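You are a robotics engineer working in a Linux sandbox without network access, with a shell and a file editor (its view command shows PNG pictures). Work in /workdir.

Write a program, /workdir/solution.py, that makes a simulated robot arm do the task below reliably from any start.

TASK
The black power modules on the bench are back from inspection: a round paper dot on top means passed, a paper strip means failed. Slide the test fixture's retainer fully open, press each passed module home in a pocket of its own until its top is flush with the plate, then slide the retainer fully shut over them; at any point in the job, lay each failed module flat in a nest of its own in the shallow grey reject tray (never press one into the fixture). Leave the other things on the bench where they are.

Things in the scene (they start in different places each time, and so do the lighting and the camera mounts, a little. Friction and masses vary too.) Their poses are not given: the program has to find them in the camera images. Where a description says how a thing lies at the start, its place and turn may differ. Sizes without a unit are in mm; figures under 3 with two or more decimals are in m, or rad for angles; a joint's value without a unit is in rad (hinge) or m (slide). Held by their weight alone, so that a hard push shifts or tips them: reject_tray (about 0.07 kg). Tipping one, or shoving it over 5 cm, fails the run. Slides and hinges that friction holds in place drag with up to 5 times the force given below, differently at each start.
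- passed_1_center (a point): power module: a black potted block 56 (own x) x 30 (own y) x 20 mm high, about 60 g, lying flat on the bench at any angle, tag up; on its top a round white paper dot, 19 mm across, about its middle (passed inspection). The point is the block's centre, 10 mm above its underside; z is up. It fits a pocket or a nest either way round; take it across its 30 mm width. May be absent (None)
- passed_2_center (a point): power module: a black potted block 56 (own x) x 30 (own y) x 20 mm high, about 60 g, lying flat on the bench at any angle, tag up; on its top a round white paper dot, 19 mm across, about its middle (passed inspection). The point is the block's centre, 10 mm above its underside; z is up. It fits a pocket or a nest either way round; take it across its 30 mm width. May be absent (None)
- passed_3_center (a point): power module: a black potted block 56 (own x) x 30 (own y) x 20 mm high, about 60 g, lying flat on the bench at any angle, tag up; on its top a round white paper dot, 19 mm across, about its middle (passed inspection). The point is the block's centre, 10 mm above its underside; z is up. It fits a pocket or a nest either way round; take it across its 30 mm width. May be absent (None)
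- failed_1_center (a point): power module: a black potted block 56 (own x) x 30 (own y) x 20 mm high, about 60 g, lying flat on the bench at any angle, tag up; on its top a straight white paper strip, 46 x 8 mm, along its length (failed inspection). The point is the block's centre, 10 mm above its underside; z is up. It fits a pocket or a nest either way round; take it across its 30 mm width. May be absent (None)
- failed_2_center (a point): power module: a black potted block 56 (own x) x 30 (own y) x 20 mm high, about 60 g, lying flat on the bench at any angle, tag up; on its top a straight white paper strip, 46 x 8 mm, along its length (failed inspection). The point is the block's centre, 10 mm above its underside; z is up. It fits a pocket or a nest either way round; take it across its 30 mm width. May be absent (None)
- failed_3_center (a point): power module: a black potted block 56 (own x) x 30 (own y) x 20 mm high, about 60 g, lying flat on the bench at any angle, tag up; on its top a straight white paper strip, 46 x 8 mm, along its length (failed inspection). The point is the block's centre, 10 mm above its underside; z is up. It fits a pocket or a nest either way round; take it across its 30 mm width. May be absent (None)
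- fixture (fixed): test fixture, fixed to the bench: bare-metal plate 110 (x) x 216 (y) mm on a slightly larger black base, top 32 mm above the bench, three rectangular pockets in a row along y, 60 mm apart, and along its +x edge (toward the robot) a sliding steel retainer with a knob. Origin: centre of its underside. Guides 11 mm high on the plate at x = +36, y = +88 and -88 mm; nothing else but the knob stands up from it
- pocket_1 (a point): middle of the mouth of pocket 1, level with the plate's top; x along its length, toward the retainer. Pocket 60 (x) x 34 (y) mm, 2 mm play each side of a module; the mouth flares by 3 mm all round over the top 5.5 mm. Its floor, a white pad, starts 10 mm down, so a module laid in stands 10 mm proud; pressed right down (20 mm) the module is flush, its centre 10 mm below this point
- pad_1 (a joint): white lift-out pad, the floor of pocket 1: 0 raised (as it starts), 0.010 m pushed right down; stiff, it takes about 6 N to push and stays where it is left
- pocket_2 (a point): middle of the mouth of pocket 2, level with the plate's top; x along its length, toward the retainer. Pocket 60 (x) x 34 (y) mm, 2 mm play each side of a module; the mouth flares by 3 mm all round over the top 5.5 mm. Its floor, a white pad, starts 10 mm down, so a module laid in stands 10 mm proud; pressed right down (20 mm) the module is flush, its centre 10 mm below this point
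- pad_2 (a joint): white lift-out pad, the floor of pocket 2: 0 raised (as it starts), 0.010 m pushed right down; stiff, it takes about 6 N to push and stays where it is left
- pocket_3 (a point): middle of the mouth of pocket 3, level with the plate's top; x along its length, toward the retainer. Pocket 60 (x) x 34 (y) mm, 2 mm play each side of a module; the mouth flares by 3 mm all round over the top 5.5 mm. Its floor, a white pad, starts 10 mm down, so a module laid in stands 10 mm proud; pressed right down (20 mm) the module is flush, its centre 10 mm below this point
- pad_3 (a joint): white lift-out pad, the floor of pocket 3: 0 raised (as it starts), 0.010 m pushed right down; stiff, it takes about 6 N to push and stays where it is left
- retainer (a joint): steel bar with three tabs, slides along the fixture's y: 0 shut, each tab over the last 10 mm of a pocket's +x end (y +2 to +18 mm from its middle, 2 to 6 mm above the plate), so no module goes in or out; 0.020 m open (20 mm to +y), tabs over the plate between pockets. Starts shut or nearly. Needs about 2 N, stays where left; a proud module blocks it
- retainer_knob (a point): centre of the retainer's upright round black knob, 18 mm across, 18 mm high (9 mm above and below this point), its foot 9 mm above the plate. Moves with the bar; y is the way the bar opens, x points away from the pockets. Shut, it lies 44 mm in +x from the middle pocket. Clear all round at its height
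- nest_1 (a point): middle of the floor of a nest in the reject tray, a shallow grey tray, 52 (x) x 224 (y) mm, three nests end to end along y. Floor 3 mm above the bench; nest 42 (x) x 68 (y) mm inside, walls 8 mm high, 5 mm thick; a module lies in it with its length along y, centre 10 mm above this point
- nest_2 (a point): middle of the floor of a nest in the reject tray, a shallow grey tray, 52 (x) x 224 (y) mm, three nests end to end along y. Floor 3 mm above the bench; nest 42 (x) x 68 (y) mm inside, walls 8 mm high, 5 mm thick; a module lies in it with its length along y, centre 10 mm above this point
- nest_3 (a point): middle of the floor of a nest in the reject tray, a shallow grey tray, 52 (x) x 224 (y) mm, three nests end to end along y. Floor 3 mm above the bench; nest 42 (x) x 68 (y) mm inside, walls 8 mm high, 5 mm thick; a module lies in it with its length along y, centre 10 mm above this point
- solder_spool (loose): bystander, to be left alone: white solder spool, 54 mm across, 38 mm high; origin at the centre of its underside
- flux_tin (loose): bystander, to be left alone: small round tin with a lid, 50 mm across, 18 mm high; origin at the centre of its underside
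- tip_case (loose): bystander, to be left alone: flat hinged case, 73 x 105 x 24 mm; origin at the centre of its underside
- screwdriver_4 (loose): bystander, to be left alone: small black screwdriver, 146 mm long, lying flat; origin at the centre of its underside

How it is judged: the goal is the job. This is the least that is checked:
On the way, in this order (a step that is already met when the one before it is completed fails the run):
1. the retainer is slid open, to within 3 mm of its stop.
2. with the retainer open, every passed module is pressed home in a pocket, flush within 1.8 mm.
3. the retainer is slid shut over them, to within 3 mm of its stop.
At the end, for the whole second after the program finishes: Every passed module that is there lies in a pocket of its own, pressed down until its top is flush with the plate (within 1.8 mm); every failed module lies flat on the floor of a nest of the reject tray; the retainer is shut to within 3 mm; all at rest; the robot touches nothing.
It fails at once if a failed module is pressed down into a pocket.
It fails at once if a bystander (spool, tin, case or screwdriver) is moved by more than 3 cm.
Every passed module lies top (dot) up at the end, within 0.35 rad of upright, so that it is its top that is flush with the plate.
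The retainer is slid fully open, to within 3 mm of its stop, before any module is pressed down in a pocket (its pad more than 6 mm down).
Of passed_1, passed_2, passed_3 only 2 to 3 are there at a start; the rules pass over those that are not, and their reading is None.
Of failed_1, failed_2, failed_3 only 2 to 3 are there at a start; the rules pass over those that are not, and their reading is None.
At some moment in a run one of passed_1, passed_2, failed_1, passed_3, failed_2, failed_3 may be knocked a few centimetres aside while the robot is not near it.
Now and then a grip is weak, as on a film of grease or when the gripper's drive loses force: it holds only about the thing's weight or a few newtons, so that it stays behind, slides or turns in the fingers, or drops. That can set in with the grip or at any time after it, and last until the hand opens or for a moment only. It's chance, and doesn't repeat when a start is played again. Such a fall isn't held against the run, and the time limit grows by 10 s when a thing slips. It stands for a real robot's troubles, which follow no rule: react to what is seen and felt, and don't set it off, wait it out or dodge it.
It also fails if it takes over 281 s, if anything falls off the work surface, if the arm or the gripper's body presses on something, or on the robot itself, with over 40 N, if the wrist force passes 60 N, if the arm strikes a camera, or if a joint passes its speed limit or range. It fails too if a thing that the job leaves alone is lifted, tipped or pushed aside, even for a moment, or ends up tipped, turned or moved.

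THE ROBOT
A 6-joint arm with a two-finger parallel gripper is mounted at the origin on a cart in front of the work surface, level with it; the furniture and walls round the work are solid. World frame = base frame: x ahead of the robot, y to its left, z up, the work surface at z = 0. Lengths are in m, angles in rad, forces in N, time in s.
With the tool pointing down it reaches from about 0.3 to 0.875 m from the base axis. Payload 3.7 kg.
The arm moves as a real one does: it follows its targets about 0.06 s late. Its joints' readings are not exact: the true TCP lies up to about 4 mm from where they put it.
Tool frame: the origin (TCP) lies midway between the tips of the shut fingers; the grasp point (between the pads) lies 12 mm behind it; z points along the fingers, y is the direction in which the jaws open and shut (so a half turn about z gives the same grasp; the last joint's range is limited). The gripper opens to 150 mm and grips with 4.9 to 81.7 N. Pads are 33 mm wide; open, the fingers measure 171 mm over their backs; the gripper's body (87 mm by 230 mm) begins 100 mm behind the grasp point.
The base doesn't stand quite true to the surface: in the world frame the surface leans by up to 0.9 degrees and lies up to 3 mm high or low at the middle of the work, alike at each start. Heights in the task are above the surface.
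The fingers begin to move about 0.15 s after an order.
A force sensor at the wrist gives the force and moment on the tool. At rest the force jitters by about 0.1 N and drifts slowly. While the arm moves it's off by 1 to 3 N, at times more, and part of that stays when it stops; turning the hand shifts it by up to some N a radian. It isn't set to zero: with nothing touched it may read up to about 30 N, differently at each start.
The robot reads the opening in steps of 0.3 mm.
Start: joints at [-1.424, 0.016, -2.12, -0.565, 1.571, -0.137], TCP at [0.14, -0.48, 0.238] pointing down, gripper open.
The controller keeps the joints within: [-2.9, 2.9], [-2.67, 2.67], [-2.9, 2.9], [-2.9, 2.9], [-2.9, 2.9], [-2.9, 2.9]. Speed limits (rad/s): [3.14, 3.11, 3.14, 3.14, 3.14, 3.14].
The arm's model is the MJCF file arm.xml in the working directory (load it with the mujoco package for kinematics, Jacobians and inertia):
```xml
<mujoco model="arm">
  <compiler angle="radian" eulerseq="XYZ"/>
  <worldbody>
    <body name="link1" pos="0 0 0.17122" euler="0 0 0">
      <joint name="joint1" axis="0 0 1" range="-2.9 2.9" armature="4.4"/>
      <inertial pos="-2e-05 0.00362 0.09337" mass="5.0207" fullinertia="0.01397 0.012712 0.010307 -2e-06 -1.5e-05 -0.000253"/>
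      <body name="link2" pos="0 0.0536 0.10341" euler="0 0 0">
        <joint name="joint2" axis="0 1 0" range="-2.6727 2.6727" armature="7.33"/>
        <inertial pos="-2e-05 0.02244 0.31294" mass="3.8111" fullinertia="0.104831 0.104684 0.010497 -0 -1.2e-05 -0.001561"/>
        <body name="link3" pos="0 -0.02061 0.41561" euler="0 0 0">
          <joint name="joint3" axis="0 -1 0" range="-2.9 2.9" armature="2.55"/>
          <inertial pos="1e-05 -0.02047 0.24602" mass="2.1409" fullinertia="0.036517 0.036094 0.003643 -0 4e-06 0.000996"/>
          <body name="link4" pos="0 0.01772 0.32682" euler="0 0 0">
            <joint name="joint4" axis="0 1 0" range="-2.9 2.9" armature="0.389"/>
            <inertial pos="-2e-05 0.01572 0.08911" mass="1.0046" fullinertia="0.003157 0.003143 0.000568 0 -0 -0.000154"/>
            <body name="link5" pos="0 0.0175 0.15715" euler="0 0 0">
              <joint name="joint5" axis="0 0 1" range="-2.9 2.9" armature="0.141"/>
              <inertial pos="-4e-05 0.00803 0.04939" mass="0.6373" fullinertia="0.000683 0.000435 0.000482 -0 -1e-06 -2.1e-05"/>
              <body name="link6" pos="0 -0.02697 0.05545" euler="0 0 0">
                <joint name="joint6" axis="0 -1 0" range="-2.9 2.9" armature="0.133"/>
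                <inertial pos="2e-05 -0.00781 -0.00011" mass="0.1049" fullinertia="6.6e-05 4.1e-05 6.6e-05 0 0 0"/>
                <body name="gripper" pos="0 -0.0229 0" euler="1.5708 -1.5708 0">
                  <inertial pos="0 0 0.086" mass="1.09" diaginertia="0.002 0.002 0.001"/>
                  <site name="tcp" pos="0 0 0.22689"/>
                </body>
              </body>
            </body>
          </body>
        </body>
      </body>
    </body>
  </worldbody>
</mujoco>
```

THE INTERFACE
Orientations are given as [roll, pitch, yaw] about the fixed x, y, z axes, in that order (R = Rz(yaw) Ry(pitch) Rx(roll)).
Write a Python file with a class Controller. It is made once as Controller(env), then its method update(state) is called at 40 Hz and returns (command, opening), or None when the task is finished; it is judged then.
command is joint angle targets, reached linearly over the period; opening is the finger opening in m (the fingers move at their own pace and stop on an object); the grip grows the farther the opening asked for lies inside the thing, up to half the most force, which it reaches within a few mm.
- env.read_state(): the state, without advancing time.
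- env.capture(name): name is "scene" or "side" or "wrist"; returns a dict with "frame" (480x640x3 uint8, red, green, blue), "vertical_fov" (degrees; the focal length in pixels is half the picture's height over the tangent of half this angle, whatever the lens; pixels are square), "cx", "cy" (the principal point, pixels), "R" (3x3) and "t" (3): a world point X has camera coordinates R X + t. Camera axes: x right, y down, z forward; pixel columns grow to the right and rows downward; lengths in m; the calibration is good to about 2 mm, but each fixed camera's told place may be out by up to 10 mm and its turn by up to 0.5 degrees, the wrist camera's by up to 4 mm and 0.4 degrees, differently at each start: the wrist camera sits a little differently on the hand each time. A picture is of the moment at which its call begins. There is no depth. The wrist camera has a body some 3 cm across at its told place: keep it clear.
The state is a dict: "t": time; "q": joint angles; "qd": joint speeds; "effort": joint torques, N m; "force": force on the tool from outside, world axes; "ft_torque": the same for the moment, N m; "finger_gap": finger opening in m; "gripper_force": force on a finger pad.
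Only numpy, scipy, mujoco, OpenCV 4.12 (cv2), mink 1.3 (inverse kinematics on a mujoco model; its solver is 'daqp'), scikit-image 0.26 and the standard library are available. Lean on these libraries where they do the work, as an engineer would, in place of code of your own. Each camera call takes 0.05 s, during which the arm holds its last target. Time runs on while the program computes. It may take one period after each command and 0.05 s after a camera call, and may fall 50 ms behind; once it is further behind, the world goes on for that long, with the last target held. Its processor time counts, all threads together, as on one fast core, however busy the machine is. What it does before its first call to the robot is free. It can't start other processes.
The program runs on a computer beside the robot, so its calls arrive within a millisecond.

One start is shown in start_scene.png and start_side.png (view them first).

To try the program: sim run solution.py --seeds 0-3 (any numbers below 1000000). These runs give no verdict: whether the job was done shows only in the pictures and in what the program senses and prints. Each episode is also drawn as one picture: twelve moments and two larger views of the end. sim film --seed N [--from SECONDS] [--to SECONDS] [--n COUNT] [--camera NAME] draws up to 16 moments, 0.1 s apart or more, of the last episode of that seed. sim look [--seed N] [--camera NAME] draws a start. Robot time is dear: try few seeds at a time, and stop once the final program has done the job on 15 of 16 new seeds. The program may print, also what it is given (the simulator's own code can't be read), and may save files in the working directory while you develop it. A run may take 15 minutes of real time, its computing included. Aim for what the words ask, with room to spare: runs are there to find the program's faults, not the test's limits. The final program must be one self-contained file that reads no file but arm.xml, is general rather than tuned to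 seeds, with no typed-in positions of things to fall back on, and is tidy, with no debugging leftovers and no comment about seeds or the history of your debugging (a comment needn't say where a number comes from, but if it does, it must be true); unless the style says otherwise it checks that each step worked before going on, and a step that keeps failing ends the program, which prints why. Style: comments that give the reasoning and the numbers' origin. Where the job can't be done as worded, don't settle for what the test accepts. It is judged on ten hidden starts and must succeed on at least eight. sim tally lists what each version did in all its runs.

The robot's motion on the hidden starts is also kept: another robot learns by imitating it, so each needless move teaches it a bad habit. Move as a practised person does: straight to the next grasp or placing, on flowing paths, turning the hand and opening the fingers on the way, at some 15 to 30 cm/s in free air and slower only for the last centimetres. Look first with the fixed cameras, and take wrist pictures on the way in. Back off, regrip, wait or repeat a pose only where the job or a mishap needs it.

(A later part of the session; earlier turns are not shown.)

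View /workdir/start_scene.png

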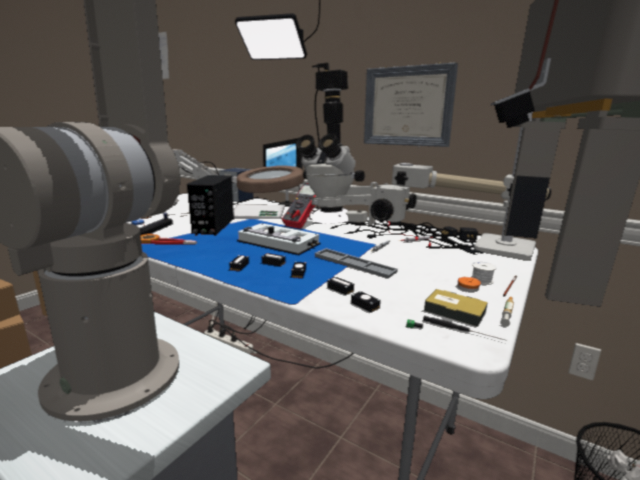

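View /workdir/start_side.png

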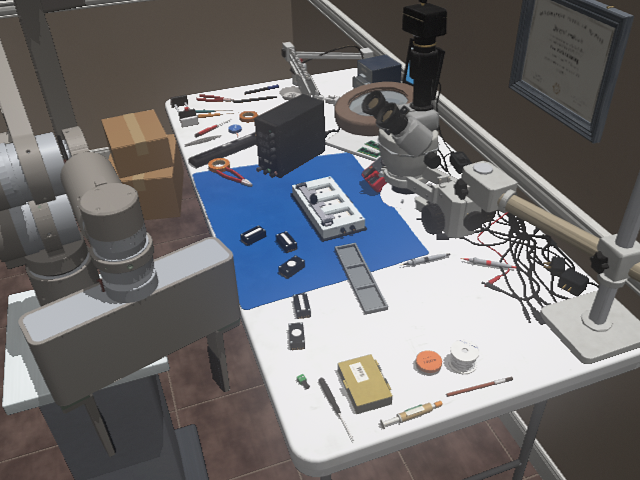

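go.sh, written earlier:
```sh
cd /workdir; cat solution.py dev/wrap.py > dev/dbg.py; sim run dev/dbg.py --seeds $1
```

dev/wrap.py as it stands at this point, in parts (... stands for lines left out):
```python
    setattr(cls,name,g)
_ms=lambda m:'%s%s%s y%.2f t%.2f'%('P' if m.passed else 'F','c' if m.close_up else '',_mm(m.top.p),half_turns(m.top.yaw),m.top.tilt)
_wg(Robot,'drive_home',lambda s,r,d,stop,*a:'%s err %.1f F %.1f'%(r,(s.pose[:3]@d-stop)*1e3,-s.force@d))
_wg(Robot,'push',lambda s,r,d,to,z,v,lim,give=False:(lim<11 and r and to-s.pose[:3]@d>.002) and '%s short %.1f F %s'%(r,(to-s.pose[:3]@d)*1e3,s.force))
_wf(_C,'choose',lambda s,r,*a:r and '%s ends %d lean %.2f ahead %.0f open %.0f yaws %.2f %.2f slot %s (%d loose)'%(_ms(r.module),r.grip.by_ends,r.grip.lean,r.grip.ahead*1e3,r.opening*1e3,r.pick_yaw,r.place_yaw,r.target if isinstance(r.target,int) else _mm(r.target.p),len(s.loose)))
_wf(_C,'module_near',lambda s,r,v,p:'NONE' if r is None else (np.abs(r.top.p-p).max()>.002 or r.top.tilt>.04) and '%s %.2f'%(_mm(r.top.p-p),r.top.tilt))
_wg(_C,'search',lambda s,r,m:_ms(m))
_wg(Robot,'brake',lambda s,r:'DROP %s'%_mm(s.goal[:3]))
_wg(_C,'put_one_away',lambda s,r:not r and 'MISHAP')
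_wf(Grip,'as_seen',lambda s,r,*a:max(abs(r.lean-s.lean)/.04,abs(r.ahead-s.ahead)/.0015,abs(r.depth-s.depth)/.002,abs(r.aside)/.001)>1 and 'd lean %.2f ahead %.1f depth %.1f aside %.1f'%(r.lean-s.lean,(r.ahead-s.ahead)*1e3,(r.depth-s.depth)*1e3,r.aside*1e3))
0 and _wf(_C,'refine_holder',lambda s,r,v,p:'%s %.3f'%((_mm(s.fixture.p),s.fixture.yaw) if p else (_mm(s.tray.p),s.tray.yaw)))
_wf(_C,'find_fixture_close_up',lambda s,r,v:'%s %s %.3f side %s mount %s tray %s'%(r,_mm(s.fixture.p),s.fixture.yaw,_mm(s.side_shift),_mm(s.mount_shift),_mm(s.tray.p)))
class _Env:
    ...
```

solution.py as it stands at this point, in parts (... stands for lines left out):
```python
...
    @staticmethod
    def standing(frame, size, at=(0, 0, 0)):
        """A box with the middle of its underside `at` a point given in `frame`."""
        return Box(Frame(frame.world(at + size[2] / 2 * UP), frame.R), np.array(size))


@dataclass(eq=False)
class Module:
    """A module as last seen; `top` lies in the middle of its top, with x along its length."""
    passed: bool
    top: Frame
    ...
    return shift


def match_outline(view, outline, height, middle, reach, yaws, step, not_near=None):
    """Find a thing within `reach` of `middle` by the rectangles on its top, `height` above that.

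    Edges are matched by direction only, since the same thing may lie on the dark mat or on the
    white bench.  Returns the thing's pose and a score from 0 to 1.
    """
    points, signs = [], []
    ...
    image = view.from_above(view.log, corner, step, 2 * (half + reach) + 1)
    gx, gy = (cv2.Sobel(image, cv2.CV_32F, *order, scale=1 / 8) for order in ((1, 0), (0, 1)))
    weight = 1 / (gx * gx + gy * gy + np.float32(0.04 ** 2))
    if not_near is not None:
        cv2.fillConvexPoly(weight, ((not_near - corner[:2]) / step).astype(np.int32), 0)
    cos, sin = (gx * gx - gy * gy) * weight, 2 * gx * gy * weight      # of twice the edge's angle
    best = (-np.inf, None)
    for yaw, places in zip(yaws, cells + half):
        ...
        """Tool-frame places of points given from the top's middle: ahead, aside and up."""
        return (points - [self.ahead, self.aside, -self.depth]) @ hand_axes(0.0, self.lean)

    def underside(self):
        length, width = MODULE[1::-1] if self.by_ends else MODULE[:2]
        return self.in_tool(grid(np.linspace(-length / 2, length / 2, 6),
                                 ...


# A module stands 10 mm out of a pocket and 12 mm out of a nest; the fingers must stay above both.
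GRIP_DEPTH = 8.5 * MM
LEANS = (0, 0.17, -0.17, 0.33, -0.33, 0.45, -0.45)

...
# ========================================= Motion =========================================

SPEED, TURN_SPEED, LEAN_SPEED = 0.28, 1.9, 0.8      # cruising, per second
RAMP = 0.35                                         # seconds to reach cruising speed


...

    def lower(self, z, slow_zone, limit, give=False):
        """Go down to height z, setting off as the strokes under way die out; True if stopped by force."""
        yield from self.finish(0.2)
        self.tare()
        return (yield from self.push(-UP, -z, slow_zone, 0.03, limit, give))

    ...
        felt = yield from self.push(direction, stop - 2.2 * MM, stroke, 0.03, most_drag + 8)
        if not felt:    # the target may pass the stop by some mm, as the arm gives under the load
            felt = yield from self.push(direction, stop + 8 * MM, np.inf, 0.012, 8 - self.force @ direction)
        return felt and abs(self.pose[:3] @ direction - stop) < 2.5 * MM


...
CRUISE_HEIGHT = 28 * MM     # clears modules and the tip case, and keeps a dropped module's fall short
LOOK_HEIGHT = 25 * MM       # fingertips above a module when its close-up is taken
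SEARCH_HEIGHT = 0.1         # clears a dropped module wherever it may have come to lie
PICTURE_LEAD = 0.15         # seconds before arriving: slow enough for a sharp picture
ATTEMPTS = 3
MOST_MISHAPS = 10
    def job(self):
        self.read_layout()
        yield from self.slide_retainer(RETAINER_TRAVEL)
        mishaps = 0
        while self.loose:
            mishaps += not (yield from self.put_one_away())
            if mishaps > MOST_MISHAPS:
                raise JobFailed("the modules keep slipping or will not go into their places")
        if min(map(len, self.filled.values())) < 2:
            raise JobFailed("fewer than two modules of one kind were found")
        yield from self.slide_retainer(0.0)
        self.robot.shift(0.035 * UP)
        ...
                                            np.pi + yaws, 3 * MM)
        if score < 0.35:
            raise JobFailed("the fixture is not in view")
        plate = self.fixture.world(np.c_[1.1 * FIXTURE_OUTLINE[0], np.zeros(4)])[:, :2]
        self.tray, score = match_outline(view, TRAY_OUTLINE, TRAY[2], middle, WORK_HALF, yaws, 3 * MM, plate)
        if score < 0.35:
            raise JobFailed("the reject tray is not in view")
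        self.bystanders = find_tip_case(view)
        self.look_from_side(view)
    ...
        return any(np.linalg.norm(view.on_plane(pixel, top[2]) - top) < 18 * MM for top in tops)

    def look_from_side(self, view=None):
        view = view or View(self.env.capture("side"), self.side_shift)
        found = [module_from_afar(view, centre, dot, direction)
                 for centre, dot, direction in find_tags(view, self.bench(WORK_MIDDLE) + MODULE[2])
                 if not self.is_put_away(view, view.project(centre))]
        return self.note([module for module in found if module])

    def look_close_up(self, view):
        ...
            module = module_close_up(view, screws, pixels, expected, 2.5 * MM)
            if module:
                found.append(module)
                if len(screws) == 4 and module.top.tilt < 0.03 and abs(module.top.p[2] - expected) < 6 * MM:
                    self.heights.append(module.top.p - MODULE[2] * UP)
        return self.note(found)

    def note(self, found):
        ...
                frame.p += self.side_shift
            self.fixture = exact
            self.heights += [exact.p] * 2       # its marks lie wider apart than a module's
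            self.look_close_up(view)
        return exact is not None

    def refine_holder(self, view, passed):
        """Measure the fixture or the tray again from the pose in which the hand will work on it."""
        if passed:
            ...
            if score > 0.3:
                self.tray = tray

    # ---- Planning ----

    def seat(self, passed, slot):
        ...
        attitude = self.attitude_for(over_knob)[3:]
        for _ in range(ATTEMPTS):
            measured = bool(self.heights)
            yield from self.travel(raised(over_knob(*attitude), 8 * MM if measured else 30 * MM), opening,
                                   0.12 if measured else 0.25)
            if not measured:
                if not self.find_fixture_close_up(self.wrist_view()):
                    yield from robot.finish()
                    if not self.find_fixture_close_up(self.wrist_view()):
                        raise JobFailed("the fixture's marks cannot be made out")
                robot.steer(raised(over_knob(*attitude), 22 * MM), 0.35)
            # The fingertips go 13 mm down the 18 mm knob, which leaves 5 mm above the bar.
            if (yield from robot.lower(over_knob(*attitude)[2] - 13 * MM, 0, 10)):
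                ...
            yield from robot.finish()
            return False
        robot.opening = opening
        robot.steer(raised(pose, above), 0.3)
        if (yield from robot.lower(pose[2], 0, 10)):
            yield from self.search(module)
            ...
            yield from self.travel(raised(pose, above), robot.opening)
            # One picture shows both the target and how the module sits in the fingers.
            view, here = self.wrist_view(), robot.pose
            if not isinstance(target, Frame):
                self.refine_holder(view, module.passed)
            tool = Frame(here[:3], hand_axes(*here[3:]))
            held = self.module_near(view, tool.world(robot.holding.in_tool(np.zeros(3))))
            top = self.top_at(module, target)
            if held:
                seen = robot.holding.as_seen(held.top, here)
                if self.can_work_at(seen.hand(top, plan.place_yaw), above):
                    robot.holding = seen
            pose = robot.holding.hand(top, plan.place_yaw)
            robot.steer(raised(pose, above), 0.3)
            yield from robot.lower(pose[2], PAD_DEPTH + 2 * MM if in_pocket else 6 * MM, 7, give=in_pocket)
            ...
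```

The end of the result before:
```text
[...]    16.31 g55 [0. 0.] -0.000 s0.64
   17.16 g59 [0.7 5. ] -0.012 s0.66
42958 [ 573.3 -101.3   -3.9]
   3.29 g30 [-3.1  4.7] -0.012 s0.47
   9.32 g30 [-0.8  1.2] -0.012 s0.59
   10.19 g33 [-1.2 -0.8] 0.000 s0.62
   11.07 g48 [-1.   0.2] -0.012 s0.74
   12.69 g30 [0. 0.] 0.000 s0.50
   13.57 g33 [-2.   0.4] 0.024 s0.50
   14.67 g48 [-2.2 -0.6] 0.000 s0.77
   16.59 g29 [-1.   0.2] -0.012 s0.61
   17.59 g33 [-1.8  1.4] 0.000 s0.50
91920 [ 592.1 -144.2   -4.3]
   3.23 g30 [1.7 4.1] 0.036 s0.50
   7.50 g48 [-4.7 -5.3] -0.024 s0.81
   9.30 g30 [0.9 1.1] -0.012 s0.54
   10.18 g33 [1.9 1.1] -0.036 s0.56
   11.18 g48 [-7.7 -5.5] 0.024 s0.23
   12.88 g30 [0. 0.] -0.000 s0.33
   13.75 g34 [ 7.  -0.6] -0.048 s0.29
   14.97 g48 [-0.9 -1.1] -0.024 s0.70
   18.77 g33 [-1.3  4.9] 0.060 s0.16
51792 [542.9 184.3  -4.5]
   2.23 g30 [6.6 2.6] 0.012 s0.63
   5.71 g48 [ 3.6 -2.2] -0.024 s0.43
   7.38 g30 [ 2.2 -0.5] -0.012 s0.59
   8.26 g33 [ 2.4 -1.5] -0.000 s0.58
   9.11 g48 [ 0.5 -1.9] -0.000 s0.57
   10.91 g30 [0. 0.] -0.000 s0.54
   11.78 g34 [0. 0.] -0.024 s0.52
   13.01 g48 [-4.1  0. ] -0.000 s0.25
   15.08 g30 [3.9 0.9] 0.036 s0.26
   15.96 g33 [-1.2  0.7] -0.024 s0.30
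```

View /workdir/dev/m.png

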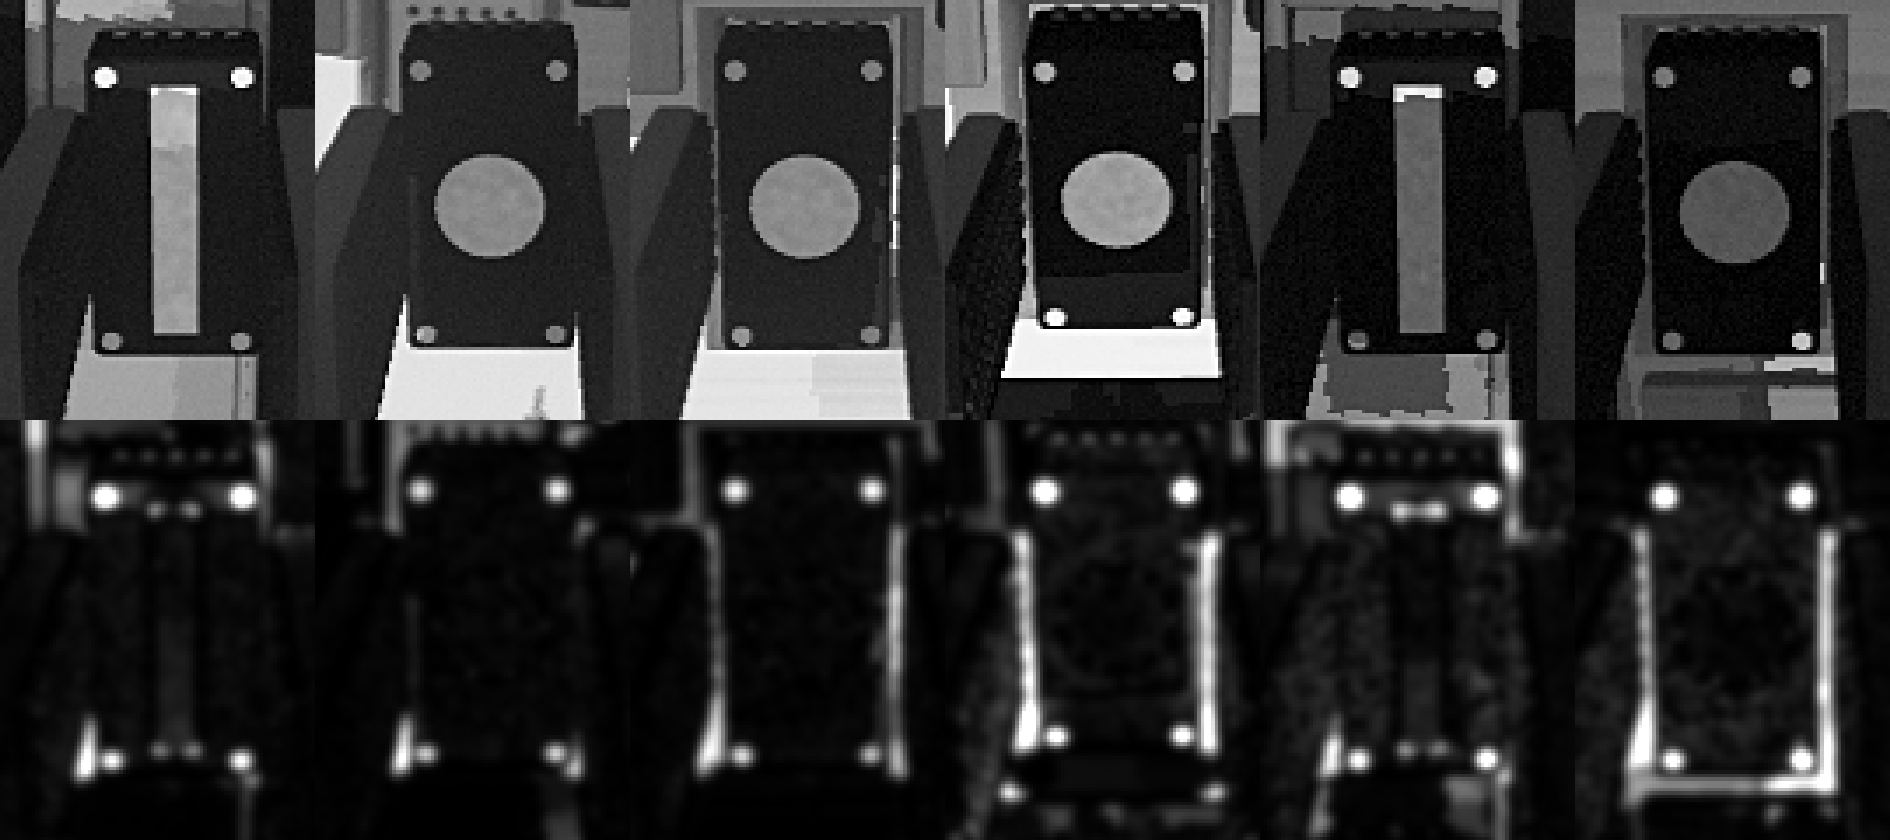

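```bash
cd /workdir; python - <<'E'
s=open('solution.py').read()
def rep(a,b):
    global s
    assert s.count(a)>=1,a
    s=s.replace(a,b)
rep("yaws, step, not_near=None):","yaws, step, hidden=()):")
rep("white bench.  Returns the thing's pose and a score from 0 to 1.","white bench.  Edges where the `hidden` boxes show are ignored.  Returns the thing's pose and\n    a score from 0 to 1.")
rep('''    if not_near is not None:
        cv2.fillConvexPoly(weight, ((not_near - corner[:2]) / step).astype(np.int32), 0)
''','''    for box in hidden:
        cover = (view.on_plane(view.project(box.corners), corner[2]) - corner)[:, :2] / step
        cv2.fillConvexPoly(weight, cv2.convexHull(cover.astype(np.int32)), 0)
''')
rep('''        return Box(Frame(frame.world(at + size[2] / 2 * UP), frame.R), np.array(size))
''','''        return Box(Frame(frame.world(at + size[2] / 2 * UP), frame.R), np.array(size))

    @property
    def corners(self):
        return self.frame.world(grid(*[(-0.5, 0.5)] * 3) * self.size)
''')
rep('''        plate = self.fixture.world(np.c_[1.1 * FIXTURE_OUTLINE[0], np.zeros(4)])[:, :2]
        self.tray, score = match_outline(view, TRAY_OUTLINE, TRAY[2], middle, WORK_HALF, yaws, 3 * MM, plate)
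''','''        self.tray, score = match_outline(view, TRAY_OUTLINE, TRAY[2], middle, WORK_HALF, yaws, 3 * MM,
                                         [Box.standing(self.fixture, 1.08 * PLATE)])
''')
i=s.index("    def refine_holder("); j=s.index("    # ---- Planning")
s=s[:i]+'''    def find_tray_close_up(self, view, least_score):
        """Measure the tray, which may have shifted, from as much of it as shows past the hand."""
        robot = self.robot
        tool = robot.arm.tool(robot.state["q"])
        hand = [Box.standing(tool, np.array([0.038, robot.gap + 0.028, 0.112]), (0, 0, -0.11)),
                Box.standing(tool, np.array([0.09, 0.23, 0.01]), (0, 0, -0.12))]
        if robot.holding:
            hand.append(Box.standing(robot.holding.top_in(robot.pose), MODULE + 5 * MM, -MODULE[2] * UP))
        middle = np.r_[self.tray.p[:2], self.bench(self.tray.p)]
        tray, score = match_outline(view, TRAY_OUTLINE, TRAY[2], middle, 0.016,
                                    self.tray.yaw + np.arange(-0.048, 0.05, 0.012), MM, hand)
        if score > least_score:
            self.tray = tray

'''+s[j:]
rep('''            self.look_close_up(view)
''','''            self.look_close_up(view)
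            self.find_tray_close_up(view, 0.45)
''')
rep('''    def underside(self):''','''    def top_in(self, pose):
        """Where the module's top is when the hand is at `pose`."""
        tool = Frame(pose[:3], hand_axes(*pose[3:]))
        return Frame.level(tool.world(self.in_tool(np.zeros(3))), pose[3] + self.by_ends * np.pi / 2)

    def underside(self):''')
rep('''            if not isinstance(target, Frame):
                self.refine_holder(view, module.passed)
            tool = Frame(here[:3], hand_axes(*here[3:]))
            held = self.module_near(view, tool.world(robot.holding.in_tool(np.zeros(3))))
''','''            if in_pocket:
                self.fixture = fit_fixture(view, self.fixture, 1.5 * MM) or self.fixture
            elif not isinstance(target, Frame):
                self.find_tray_close_up(view, 0.12)     # as little as one end may show
            held = self.module_near(view, robot.holding.top_in(here).p)
''')
rep('''            robot.steer(raised(pose, above), 0.3)
            yield from robot.lower(pose[2], PAD_DEPTH + 2 * MM if in_pocket else 6 * MM, 7, give=in_pocket)
            if robot.pose[2] < pose[2] + 4.5 * MM:      # a rim would have stopped it 8 to 10 mm short
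                break
''','''            robot.steer(raised(pose, above), BLEND)
            # Slowly from the height of the rim on, and never so far that the fingertips meet it.
            rim = PAD_DEPTH if in_pocket else TRAY[2] - NESTS[0, 2]
            depth = robot.holding.depth + tip_drop(pose[4])
            low = pose[2] + max(0.5 * MM, depth + rim + 1.5 * MM - MODULE[2])
            blocked = yield from robot.lower(low, rim + 2 * MM, 7, give=in_pocket)
            if not blocked or robot.pose[2] < pose[2] + rim / 2:
                break
''')
rep("robot.steer(raised(pose, above), 0.3)","robot.steer(raised(pose, above), BLEND)")
rep("yield from self.finish(0.2)\n","yield from self.finish(BLEND)\n")
rep("RAMP = 0.35  ","BLEND = 0.25                                        # seconds by which a descent overlaps the last correction\nRAMP = 0.35  ")
rep("PICTURE_LEAD = 0.15 ","PICTURE_LEAD = 0.1  ")
rep("GRIP_DEPTH = 8.5 * MM","GRIP_DEPTH = 8 * MM")
rep('''8 * MM if measured else 30 * MM), opening,
                                   0.12 if measured else 0.25)''','''10 * MM if measured else 32 * MM), opening)''')
rep("robot.steer(raised(over_knob(*attitude), 22 * MM), 0.35)","robot.steer(raised(over_knob(*attitude), 32 * MM), BLEND)")
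rep("abs(self.pose[:3] @ direction - stop) < 2.5 * MM","abs(self.pose[:3] @ direction - stop) < 3 * MM")
rep('''                if len(screws) == 4 and module.top.tilt < 0.03 and abs(module.top.p[2] - expected) < 6 * MM:
                    self.heights.append(module.top.p - MODULE[2] * UP)
''','''                if module.top.tilt < 0.03 and abs(module.top.p[2] - expected) < 6 * MM:
                    # One picture's height is good to about 1.5 mm; the bench's plane steadies it.
                    self.heights.append(module.top.p - MODULE[2] * UP)
                    steadied = (module.top.p[2] + 2 * (self.bench(place) + MODULE[2])) / 3
                    module.top.p = view.on_plane(view.project(module.top.p), steadied)
''')
rep('''        mishaps = 0
        while self.loose:
            mishaps += not (yield from self.put_one_away())
''','''        mishaps = 0
        while True:
            self.look_from_side()       # for a module that was hidden, or has been knocked
            if not self.loose:
                break
            mishaps += not (yield from self.put_one_away())
''')
rep('''                 if not self.is_put_away(view, view.project(centre))]''','''                 if not self.is_put_away(view, view.project(centre))
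                 and np.linalg.norm(view.project(centre) - view.project(self.robot.pose[:3])) > 20]''')
rep('''        view = view or View(self.env.capture("side"), self.side_shift)
''','''        """Note the modules in the side camera's picture, except one half hidden by the fingertips."""
        view = view or View(self.env.capture("side"), self.side_shift)
''')
open('solution.py','w').write(s)
s=open('dev/wrap.py').read()
s=s.replace("0 and _wf(_C,'refine_holder'","0 and _wf(_C,'x'")
s=s.replace("_wf(_C,'module_near'","_mo=match_outline\ndef match_outline(*a):\n    r=_mo(*a)\n    if len(a)>7 and a[6]==MM and (r[1]<.25 or np.abs(r[0].p-a[3]).max()>.005): print(_t(),'tray',_mm(r[0].p-a[3]),'%.2f'%r[1])\n    return r\n_wf(_C,'module_near'")
s=s.replace("lim<11 and r and","lim<11 and z<1 and r and")
open('dev/wrap.py','w').write(s)
E
cat > dev/inj.py <<'E'

# fault injection: let go of each module once, at a random share of its carry
_C2=Controller; _ld=_C.lay_down; _I={'until':-1,'at':None,'n':0}
def _lay(self,plan):
    if not hasattr(self,'rng'): self.rng=np.random.default_rng(int(abs(self.fixture.p[1])*1e3)//10+int(SALT))
    if not getattr(plan.module,'done',0):
        plan.module.done=1; a=self.robot.goal[:2]; b=self.top_at(plan.module,plan.target).p[:2]
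        _I['at']=(b,np.linalg.norm(a-b)*self.rng.uniform(0,1)**2+.002)
    yield from _ld(self,plan)
_C.lay_down=_lay
class Controller(_C2):
    def update(s,st):
        r=_C2.update(s,st)
        if r and _I['at'] and np.linalg.norm(s.robot.pose[:2]-_I['at'][0])<_I['at'][1]+.03:
            _I['at']=None; _I['until']=st['t']+.15; _I['g']=st['finger_gap']+.003; print(_t(),'INJECT')
        return (r[0],_I['g']) if r and st['t']<_I['until'] else r
E
cat > dev/goi.sh <<'E'
cd /workdir; (cat solution.py dev/wrap.py; echo "SALT=${2:-0}"; cat dev/inj.py) > dev/dbgi.py; sim run dev/dbgi.py --seeds $1 | grep -v -e 'printed:' -e drawn | cut -c1-190
E
sed -i 's/--seeds $1/--seeds $1 | grep -v -e printed: -e drawn | cut -c1-190/' dev/go.sh; bash dev/goi.sh 9-12
```

```text
seed 9: ran (36.04 s, 0.09 s of it while the program computed)
  peaks (forces smoothed over 0.04 s; joint_speed as a share of its limit): {'wrist_N': 21.23, 'joint_speed': 0.76}
     2.39 tray [14.  1.  0.] 0.56
     2.39 find_fixture_close_up True [ 611.6 -159.6   -2.6] -3.041 side [ 7.6 -6.6 -2.6] mount [-1.4 -2.2  1.9] tray [562.6 120.4  -3.9]
     4.29 drive_home True err 0.2 F 12.9
     4.39 choose F[ 439.2 -187.    16.3] y-0.56 t0.00 ends 0 lean 0.00 ahead 0 open 48 yaws -0.56 -1.37 slot 0 (5 loose)
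     7.37 INJECT
     7.92 brake DROP [557.8  33.4  37. ]
     8.27 search Fc[506.7  -7.6  16. ] y-1.37 t0.00
     8.27 put_one_away MISHAP
     8.27 choose Fc[506.7  -7.6  16. ] y-1.37 t0.00 ends 0 lean 0.33 ahead 6 open 48 yaws -1.37 -1.37 slot 1 (5 loose)
    10.82 tray [-6.  6.  0.] 0.28
    11.67 choose F[462.8 119.3  16.2] y1.18 t0.00 ends 0 lean 0.00 ahead 0 open 48 yaws -1.96 -1.32 slot 2 (4 loose)
    13.67 INJECT
    14.22 brake DROP [537.7 198.8  36.9]
    15.24 search Fc[496.6 169.3  19.6] y-1.32 t0.38
    15.24 put_one_away MISHAP
    15.24 choose Fc[496.6 169.3  19.6] y-1.32 t0.38 ends 0 lean 0.00 ahead 0 open 48 yaws -1.32 -1.32 slot 2 (4 loose)
    17.14 module_near [-0.1  0.3 -2.5] 0.01
    17.14 as_seen d lean -0.01 ahead 0.3 depth -2.5 aside -0.0
    17.99 choose Fc[446.7  10.7  15.7] y0.05 t0.01 ends 0 lean 0.00 ahead 0 open 48 yaws 0.05 -1.32 slot 0 (3 loose)
    20.84 INJECT
    21.14 tray [-1.  0.  0.] 0.12
    21.14 module_near [  5.6   4.2 -28.9] 0.00
    21.14 as_seen d lean 0.00 ahead 2.6 depth -28.9 aside -6.5
    21.39 brake DROP [575.1  50.8  35.5]
    21.74 search Fc[580.9  54.8  17.2] y-1.33 t0.00
    21.74 put_one_away MISHAP
    21.74 choose Pc[ 455.3 -122.6   15.9] y-0.43 t0.01 ends 0 lean 0.00 ahead 0 open 48 yaws -0.43 0.10 slot 0 (2 loose)
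    24.62 INJECT
    25.22 brake DROP [613.6 -99.   46. ]
    25.57 search Pc[609.7 -97.2  38.6] y0.11 t0.00
    25.57 put_one_away MISHAP
    27.07 drive_home True err 0.2 F 20.6
    27.07 choose Pc[460.6 281.3  14.5] y-1.54 t0.01 ends 0 lean 0.00 ahead 0 open 48 yaws 1.60 0.10 slot 1 (1 loose)
    31.19 INJECT
    31.74 brake DROP [ 604.8 -120.    57. ]
    Stopping: a module cannot be found with its tag up.
    34.59 END 67450 {True: {0}, False: {0, 1, 2}} ['P[593.6 -86.2  20. ] y-1.54 t0.00']
seed 10: ran (37.78 s, 0.25 s of it while the program computed)
  peaks (forces smoothed over 0.04 s; joint_speed as a share of its limit): {'wrist_N': 23.52, 'joint_speed': 0.67}
     3.33 tray [ 2. 15.  0.] 0.42
     3.33 find_fixture_close_up True [594.1 178.6  -5.6] 2.991 side [ -0.9 -19.4  -5.6] mount [ 1.1  2.  -1.1] tray [ 567.1 -112.4   -5.6]
     5.62 drive_home True err 0.5 F 17.6
     5.72 choose F[388.6 264.   15.4] y-0.70 t0.00 ends 0 lean 0.00 ahead 0 open 48 yaws -0.70 -1.37 slot 2 (4 loose)
     8.32 INJECT
     8.88 brake DROP [490.5  79.9  35.9]
    10.07 search Fc[453.3 148.5  14.5] y-0.95 t0.00
    10.07 put_one_away MISHAP
    10.07 choose Fc[453.3 148.5  14.5] y-0.95 t0.00 ends 1 lean 0.00 ahead 0 open 74 yaws -2.52 -2.94 slot 2 (4 loose)
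    13.21 tray [ 4. 14.  0.] 0.34
    13.68 push True short 6.8 F [-3.3  1.6 10.3]
    14.78 choose F[ 472.8 -131.6   15.9] y-0.72 t0.00 ends 0 lean 0.00 ahead 0 open 48 yaws -0.72 -1.36 slot 1 (3 loose)
    17.81 INJECT
    18.01 module_near [ 0.9  1.  -9.3] 0.00
    18.01 as_seen d lean 0.00 ahead 0.8 depth -9.3 aside -1.1
    18.36 brake DROP [ 573.2 -101.4   37.5]
    18.71 search Fc[ 581.7 -100.3   17.8] y-1.32 t0.00
    18.71 put_one_away MISHAP
    18.71 choose Pc[459.9  -4.3  16.2] y-0.06 t0.00 ends 0 lean 0.17 ahead 3 open 48 yaws -0.06 -0.15 slot 2 (2 loose)
    21.36 INJECT
    21.91 brake DROP [596.3 117.7  56.4]
    22.26 search Pc[591.4 117.5  42.1] y-0.05 t0.19
    22.26 put_one_away MISHAP
    22.26 choose Pc[591.4 117.5  42.1] y-0.05 t0.19 ends 0 lean 0.33 ahead 6 open 48 yaws -0.05 -0.15 slot 1 (2 loose)
    24.43 module_near [-1.1  0.5 -5.1] 0.00
    24.43 as_seen d lean 0.01 ahead 1.1 depth -5.2 aside -0.3
    26.91 drive_home True err 0.1 F 19.9
    26.91 choose Pc[423.3 113.   14.8] y-1.22 t0.00 ends 0 lean 0.00 ahead 0 open 48 yaws 1.92 2.99 slot 0 (1 loose)
    30.31 INJECT
    30.66 module_near NONE
    30.91 brake DROP [611.3 237.2  52.9]
    31.26 search Pc[611.  235.   36.5] y-0.16 t0.00
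    31.26 put_one_away MISHAP
    32.91 drive_home True err -0.2 F 20.0
    35.76 drive_home True err 0.5 F 16.9
    36.28 END 42958 {True: {0, 1}, False: {1, 2}} []
seed 11: ran (39.48 s, 0.08 s of it while the program computed)
  peaks (forces smoothed over 0.04 s; joint_speed as a share of its limit): {'wrist_N': 25.06, 'joint_speed': 0.54}
     3.36 tray [ 6. 12.  0.] 0.57
     3.36 find_fixture_close_up True [596.9 191.   -5.6] 2.942 side [ -4.1 -13.   -5.6] mount [ 1.7 -1.9 -0.7] tray [ 590.9 -142.    -2.3]
     5.23 drive_home True err 0.7 F 10.4
     5.33 choose Fc[463.1  81.   16.4] y-1.56 t0.01 ends 0 lean 0.00 ahead 0 open 48 yaws -1.56 -1.76 slot 2 (5 loose)
     8.21 INJECT
     8.51 tray [-3. -6.  0.] 0.55
     8.51 module_near [  0.1  -5.3 -26.1] 0.13
     8.51 as_seen d lean 0.13 ahead -7.2 depth -25.3 aside -1.6
     8.76 brake DROP [604.9 -68.3  39.1]
     9.11 search Fc[606.4 -73.9  18.5] y1.26 t0.00
     9.11 put_one_away MISHAP
     9.11 choose Fc[ 463.5 -157.8   16.2] y1.07 t0.00 ends 0 lean 0.00 ahead 0 open 48 yaws -2.07 -1.81 slot 0 (4 loose)
    10.96 INJECT
    11.51 brake DROP [ 502.3 -181.6   37.4]
    11.86 search Fc[ 462.1 -157.6   15.8] y1.07 t0.00
    11.86 put_one_away MISHAP
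    11.86 choose Fc[ 462.1 -157.6   15.8] y1.07 t0.00 ends 0 lean 0.00 ahead 0 open 48 yaws -2.07 -1.81 slot 0 (4 loose)
    14.06 tray [0. 0. 0.] 0.11
    14.91 choose Pc[ 415.1 -233.2   15. ] y0.60 t0.00 ends 0 lean 0.17 ahead 3 open 48 yaws -2.54 -0.20 slot 2 (3 loose)
    18.38 INJECT
    18.66 module_near [ -0.1   2.8 -27.7] 0.00
    18.66 as_seen d lean 0.01 ahead 0.6 depth -27.7 aside -2.8
    18.93 brake DROP [596.3 129.8  62.2]
    19.28 search Pc[592.6 131.7  37.4] y-0.21 t0.00
    19.28 put_one_away MISHAP
    21.06 drive_home True err 0.1 F 20.1
    21.06 choose P[468.3 242.   15.7] y0.70 t0.00 ends 0 lean 0.17 ahead 3 open 48 yaws 0.70 -0.20 slot 1 (2 loose)
    23.91 INJECT
    24.18 module_near NONE
    24.46 brake DROP [608.  189.1  54.1]
    24.81 search Pc[609.3 186.5  42.1] y-0.23 t0.20
    24.81 put_one_away MISHAP
    24.81 choose Pc[609.3 186.5  42.1] y-0.23 t0.20 ends 0 lean 0.17 ahead 3 open 48 yaws -0.23 -0.20 slot 0 (2 loose)
    29.68 drive_home True err 0.2 F 21.1
    29.68 choose Pc[530.2  13.   16.1] y-0.47 t0.00 ends 0 lean 0.17 ahead 3 open 48 yaws -0.47 -0.20 slot 1 (1 loose)
    32.78 INJECT
    33.08 module_near NONE
    33.33 brake DROP [607.3 189.2  55.6]
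    33.68 search Pc[606.  189.2  36.5] y-0.20 t0.00
    33.68 put_one_away MISHAP
    35.28 drive_home True err -1.2 F 17.0
    37.56 drive_home True err 0.2 F 11.0
    38.08 END 40503 {True: {0, 1, 2}, False: {0, 2}} []
seed 12: ran (41.38 s, 0.15 s of it while the program computed)
  peaks (forces smoothed over 0.04 s; joint_speed as a share of its limit): {'wrist_N': 30.5, 'joint_speed': 0.75}
     2.45 tray [10. 16.  0.] 0.24
     2.45 find_fixture_close_up True [ 589.6 -143.7   -2.7] 3.000 side [ 6.6 -8.7 -2.7] mount [-2.4  0.   3.4] tray [538.6 174.3  -2.7]
     4.62 drive_home True err 0.3 F 15.3
     4.72 choose F[435.   12.   17.2] y0.98 t0.00 ends 0 lean 0.00 ahead 0 open 48 yaws 0.98 1.37 slot 0 (5 loose)
     7.10 INJECT
     7.65 brake DROP [521.7  98.9  37.3]
     8.93 search Fc[486.6  53.6  21.5] y1.33 t0.21
     8.93 put_one_away MISHAP
     8.93 choose Fc[486.6  53.6  21.5] y1.33 t0.21 ends 0 lean 0.00 ahead 0 open 48 yaws 1.33 1.37 slot 0 (5 loose)
    11.03 tray [5. 9. 0.] 0.58
    11.88 choose Fc[404.6 139.3  15.1] y0.52 t0.00 ends 0 lean 0.00 ahead 0 open 48 yaws 0.52 1.33 slot 1 (4 loose)
    14.30 INJECT
    14.53 module_near [  2.2  -0.1 -21.6] 0.01
    14.53 as_seen d lean 0.00 ahead -0.4 depth -21.6 aside 2.2
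    14.88 brake DROP [542.  183.4  50.4]
    15.22 search Fc[550.8 181.2  16.4] y1.32 t0.00
    15.22 put_one_away MISHAP
    15.22 choose Fc[464.9 227.9  14.4] y-0.25 t0.00 ends 0 lean 0.00 ahead 0 open 48 yaws 2.89 1.33 slot 2 (3 loose)
    17.75 INJECT
    18.30 brake DROP [542.6 250.7  35.3]
    19.32 search Fc[508.  242.9  19.5] y-1.07 t0.22
    19.32 put_one_away MISHAP
    19.32 choose Fc[508.  242.9  19.5] y-1.07 t0.22 ends 0 lean 0.00 ahead 0 open 48 yaws 2.08 1.33 slot 2 (3 loose)
    21.52 tray [3. 2. 0.] 0.12
    21.52 module_near [-0.7  0.6  0.3] 0.17
    22.38 module_near [ 2.5 -0.1 -0.4] 0.00
    22.38 choose Pc[480.2 343.   13.8] y0.12 t0.00 ends 0 lean 0.33 ahead 6 open 48 yaws 0.12 -0.14 slot 0 (2 loose)
    25.00 INJECT
    25.55 brake DROP [550.5 122.8  61.5]
    26.93 search Pc[487.2 190.5  19.5] y-0.58 t0.20
    26.93 put_one_away MISHAP
    26.93 choose Pc[487.2 190.5  19.5] y-0.58 t0.20 ends 0 lean 0.00 ahead 0 open 48 yaws -0.58 -0.14 slot 0 (2 loose)
    32.00 drive_home True err -0.4 F 15.6
    32.00 choose Pc[ 459.5 -213.3   15.3] y-1.23 t0.00 ends 0 lean 0.00 ahead 0 open 48 yaws -1.23 -0.14 slot 1 (1 loose)
    34.62 INJECT
    35.17 brake DROP [ 596.9 -144.3   62.7]
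    35.52 search Pc[ 599.  -144.9   39.9] y-0.15 t0.00
    35.52 put_one_away MISHAP
    37.00 drive_home True err -0.6 F 25.4
    39.45 drive_home True err 0.1 F 15.0
    39.98 END 51792 {True: {0, 1}, False: {0, 1, 2}} []
4 run
```

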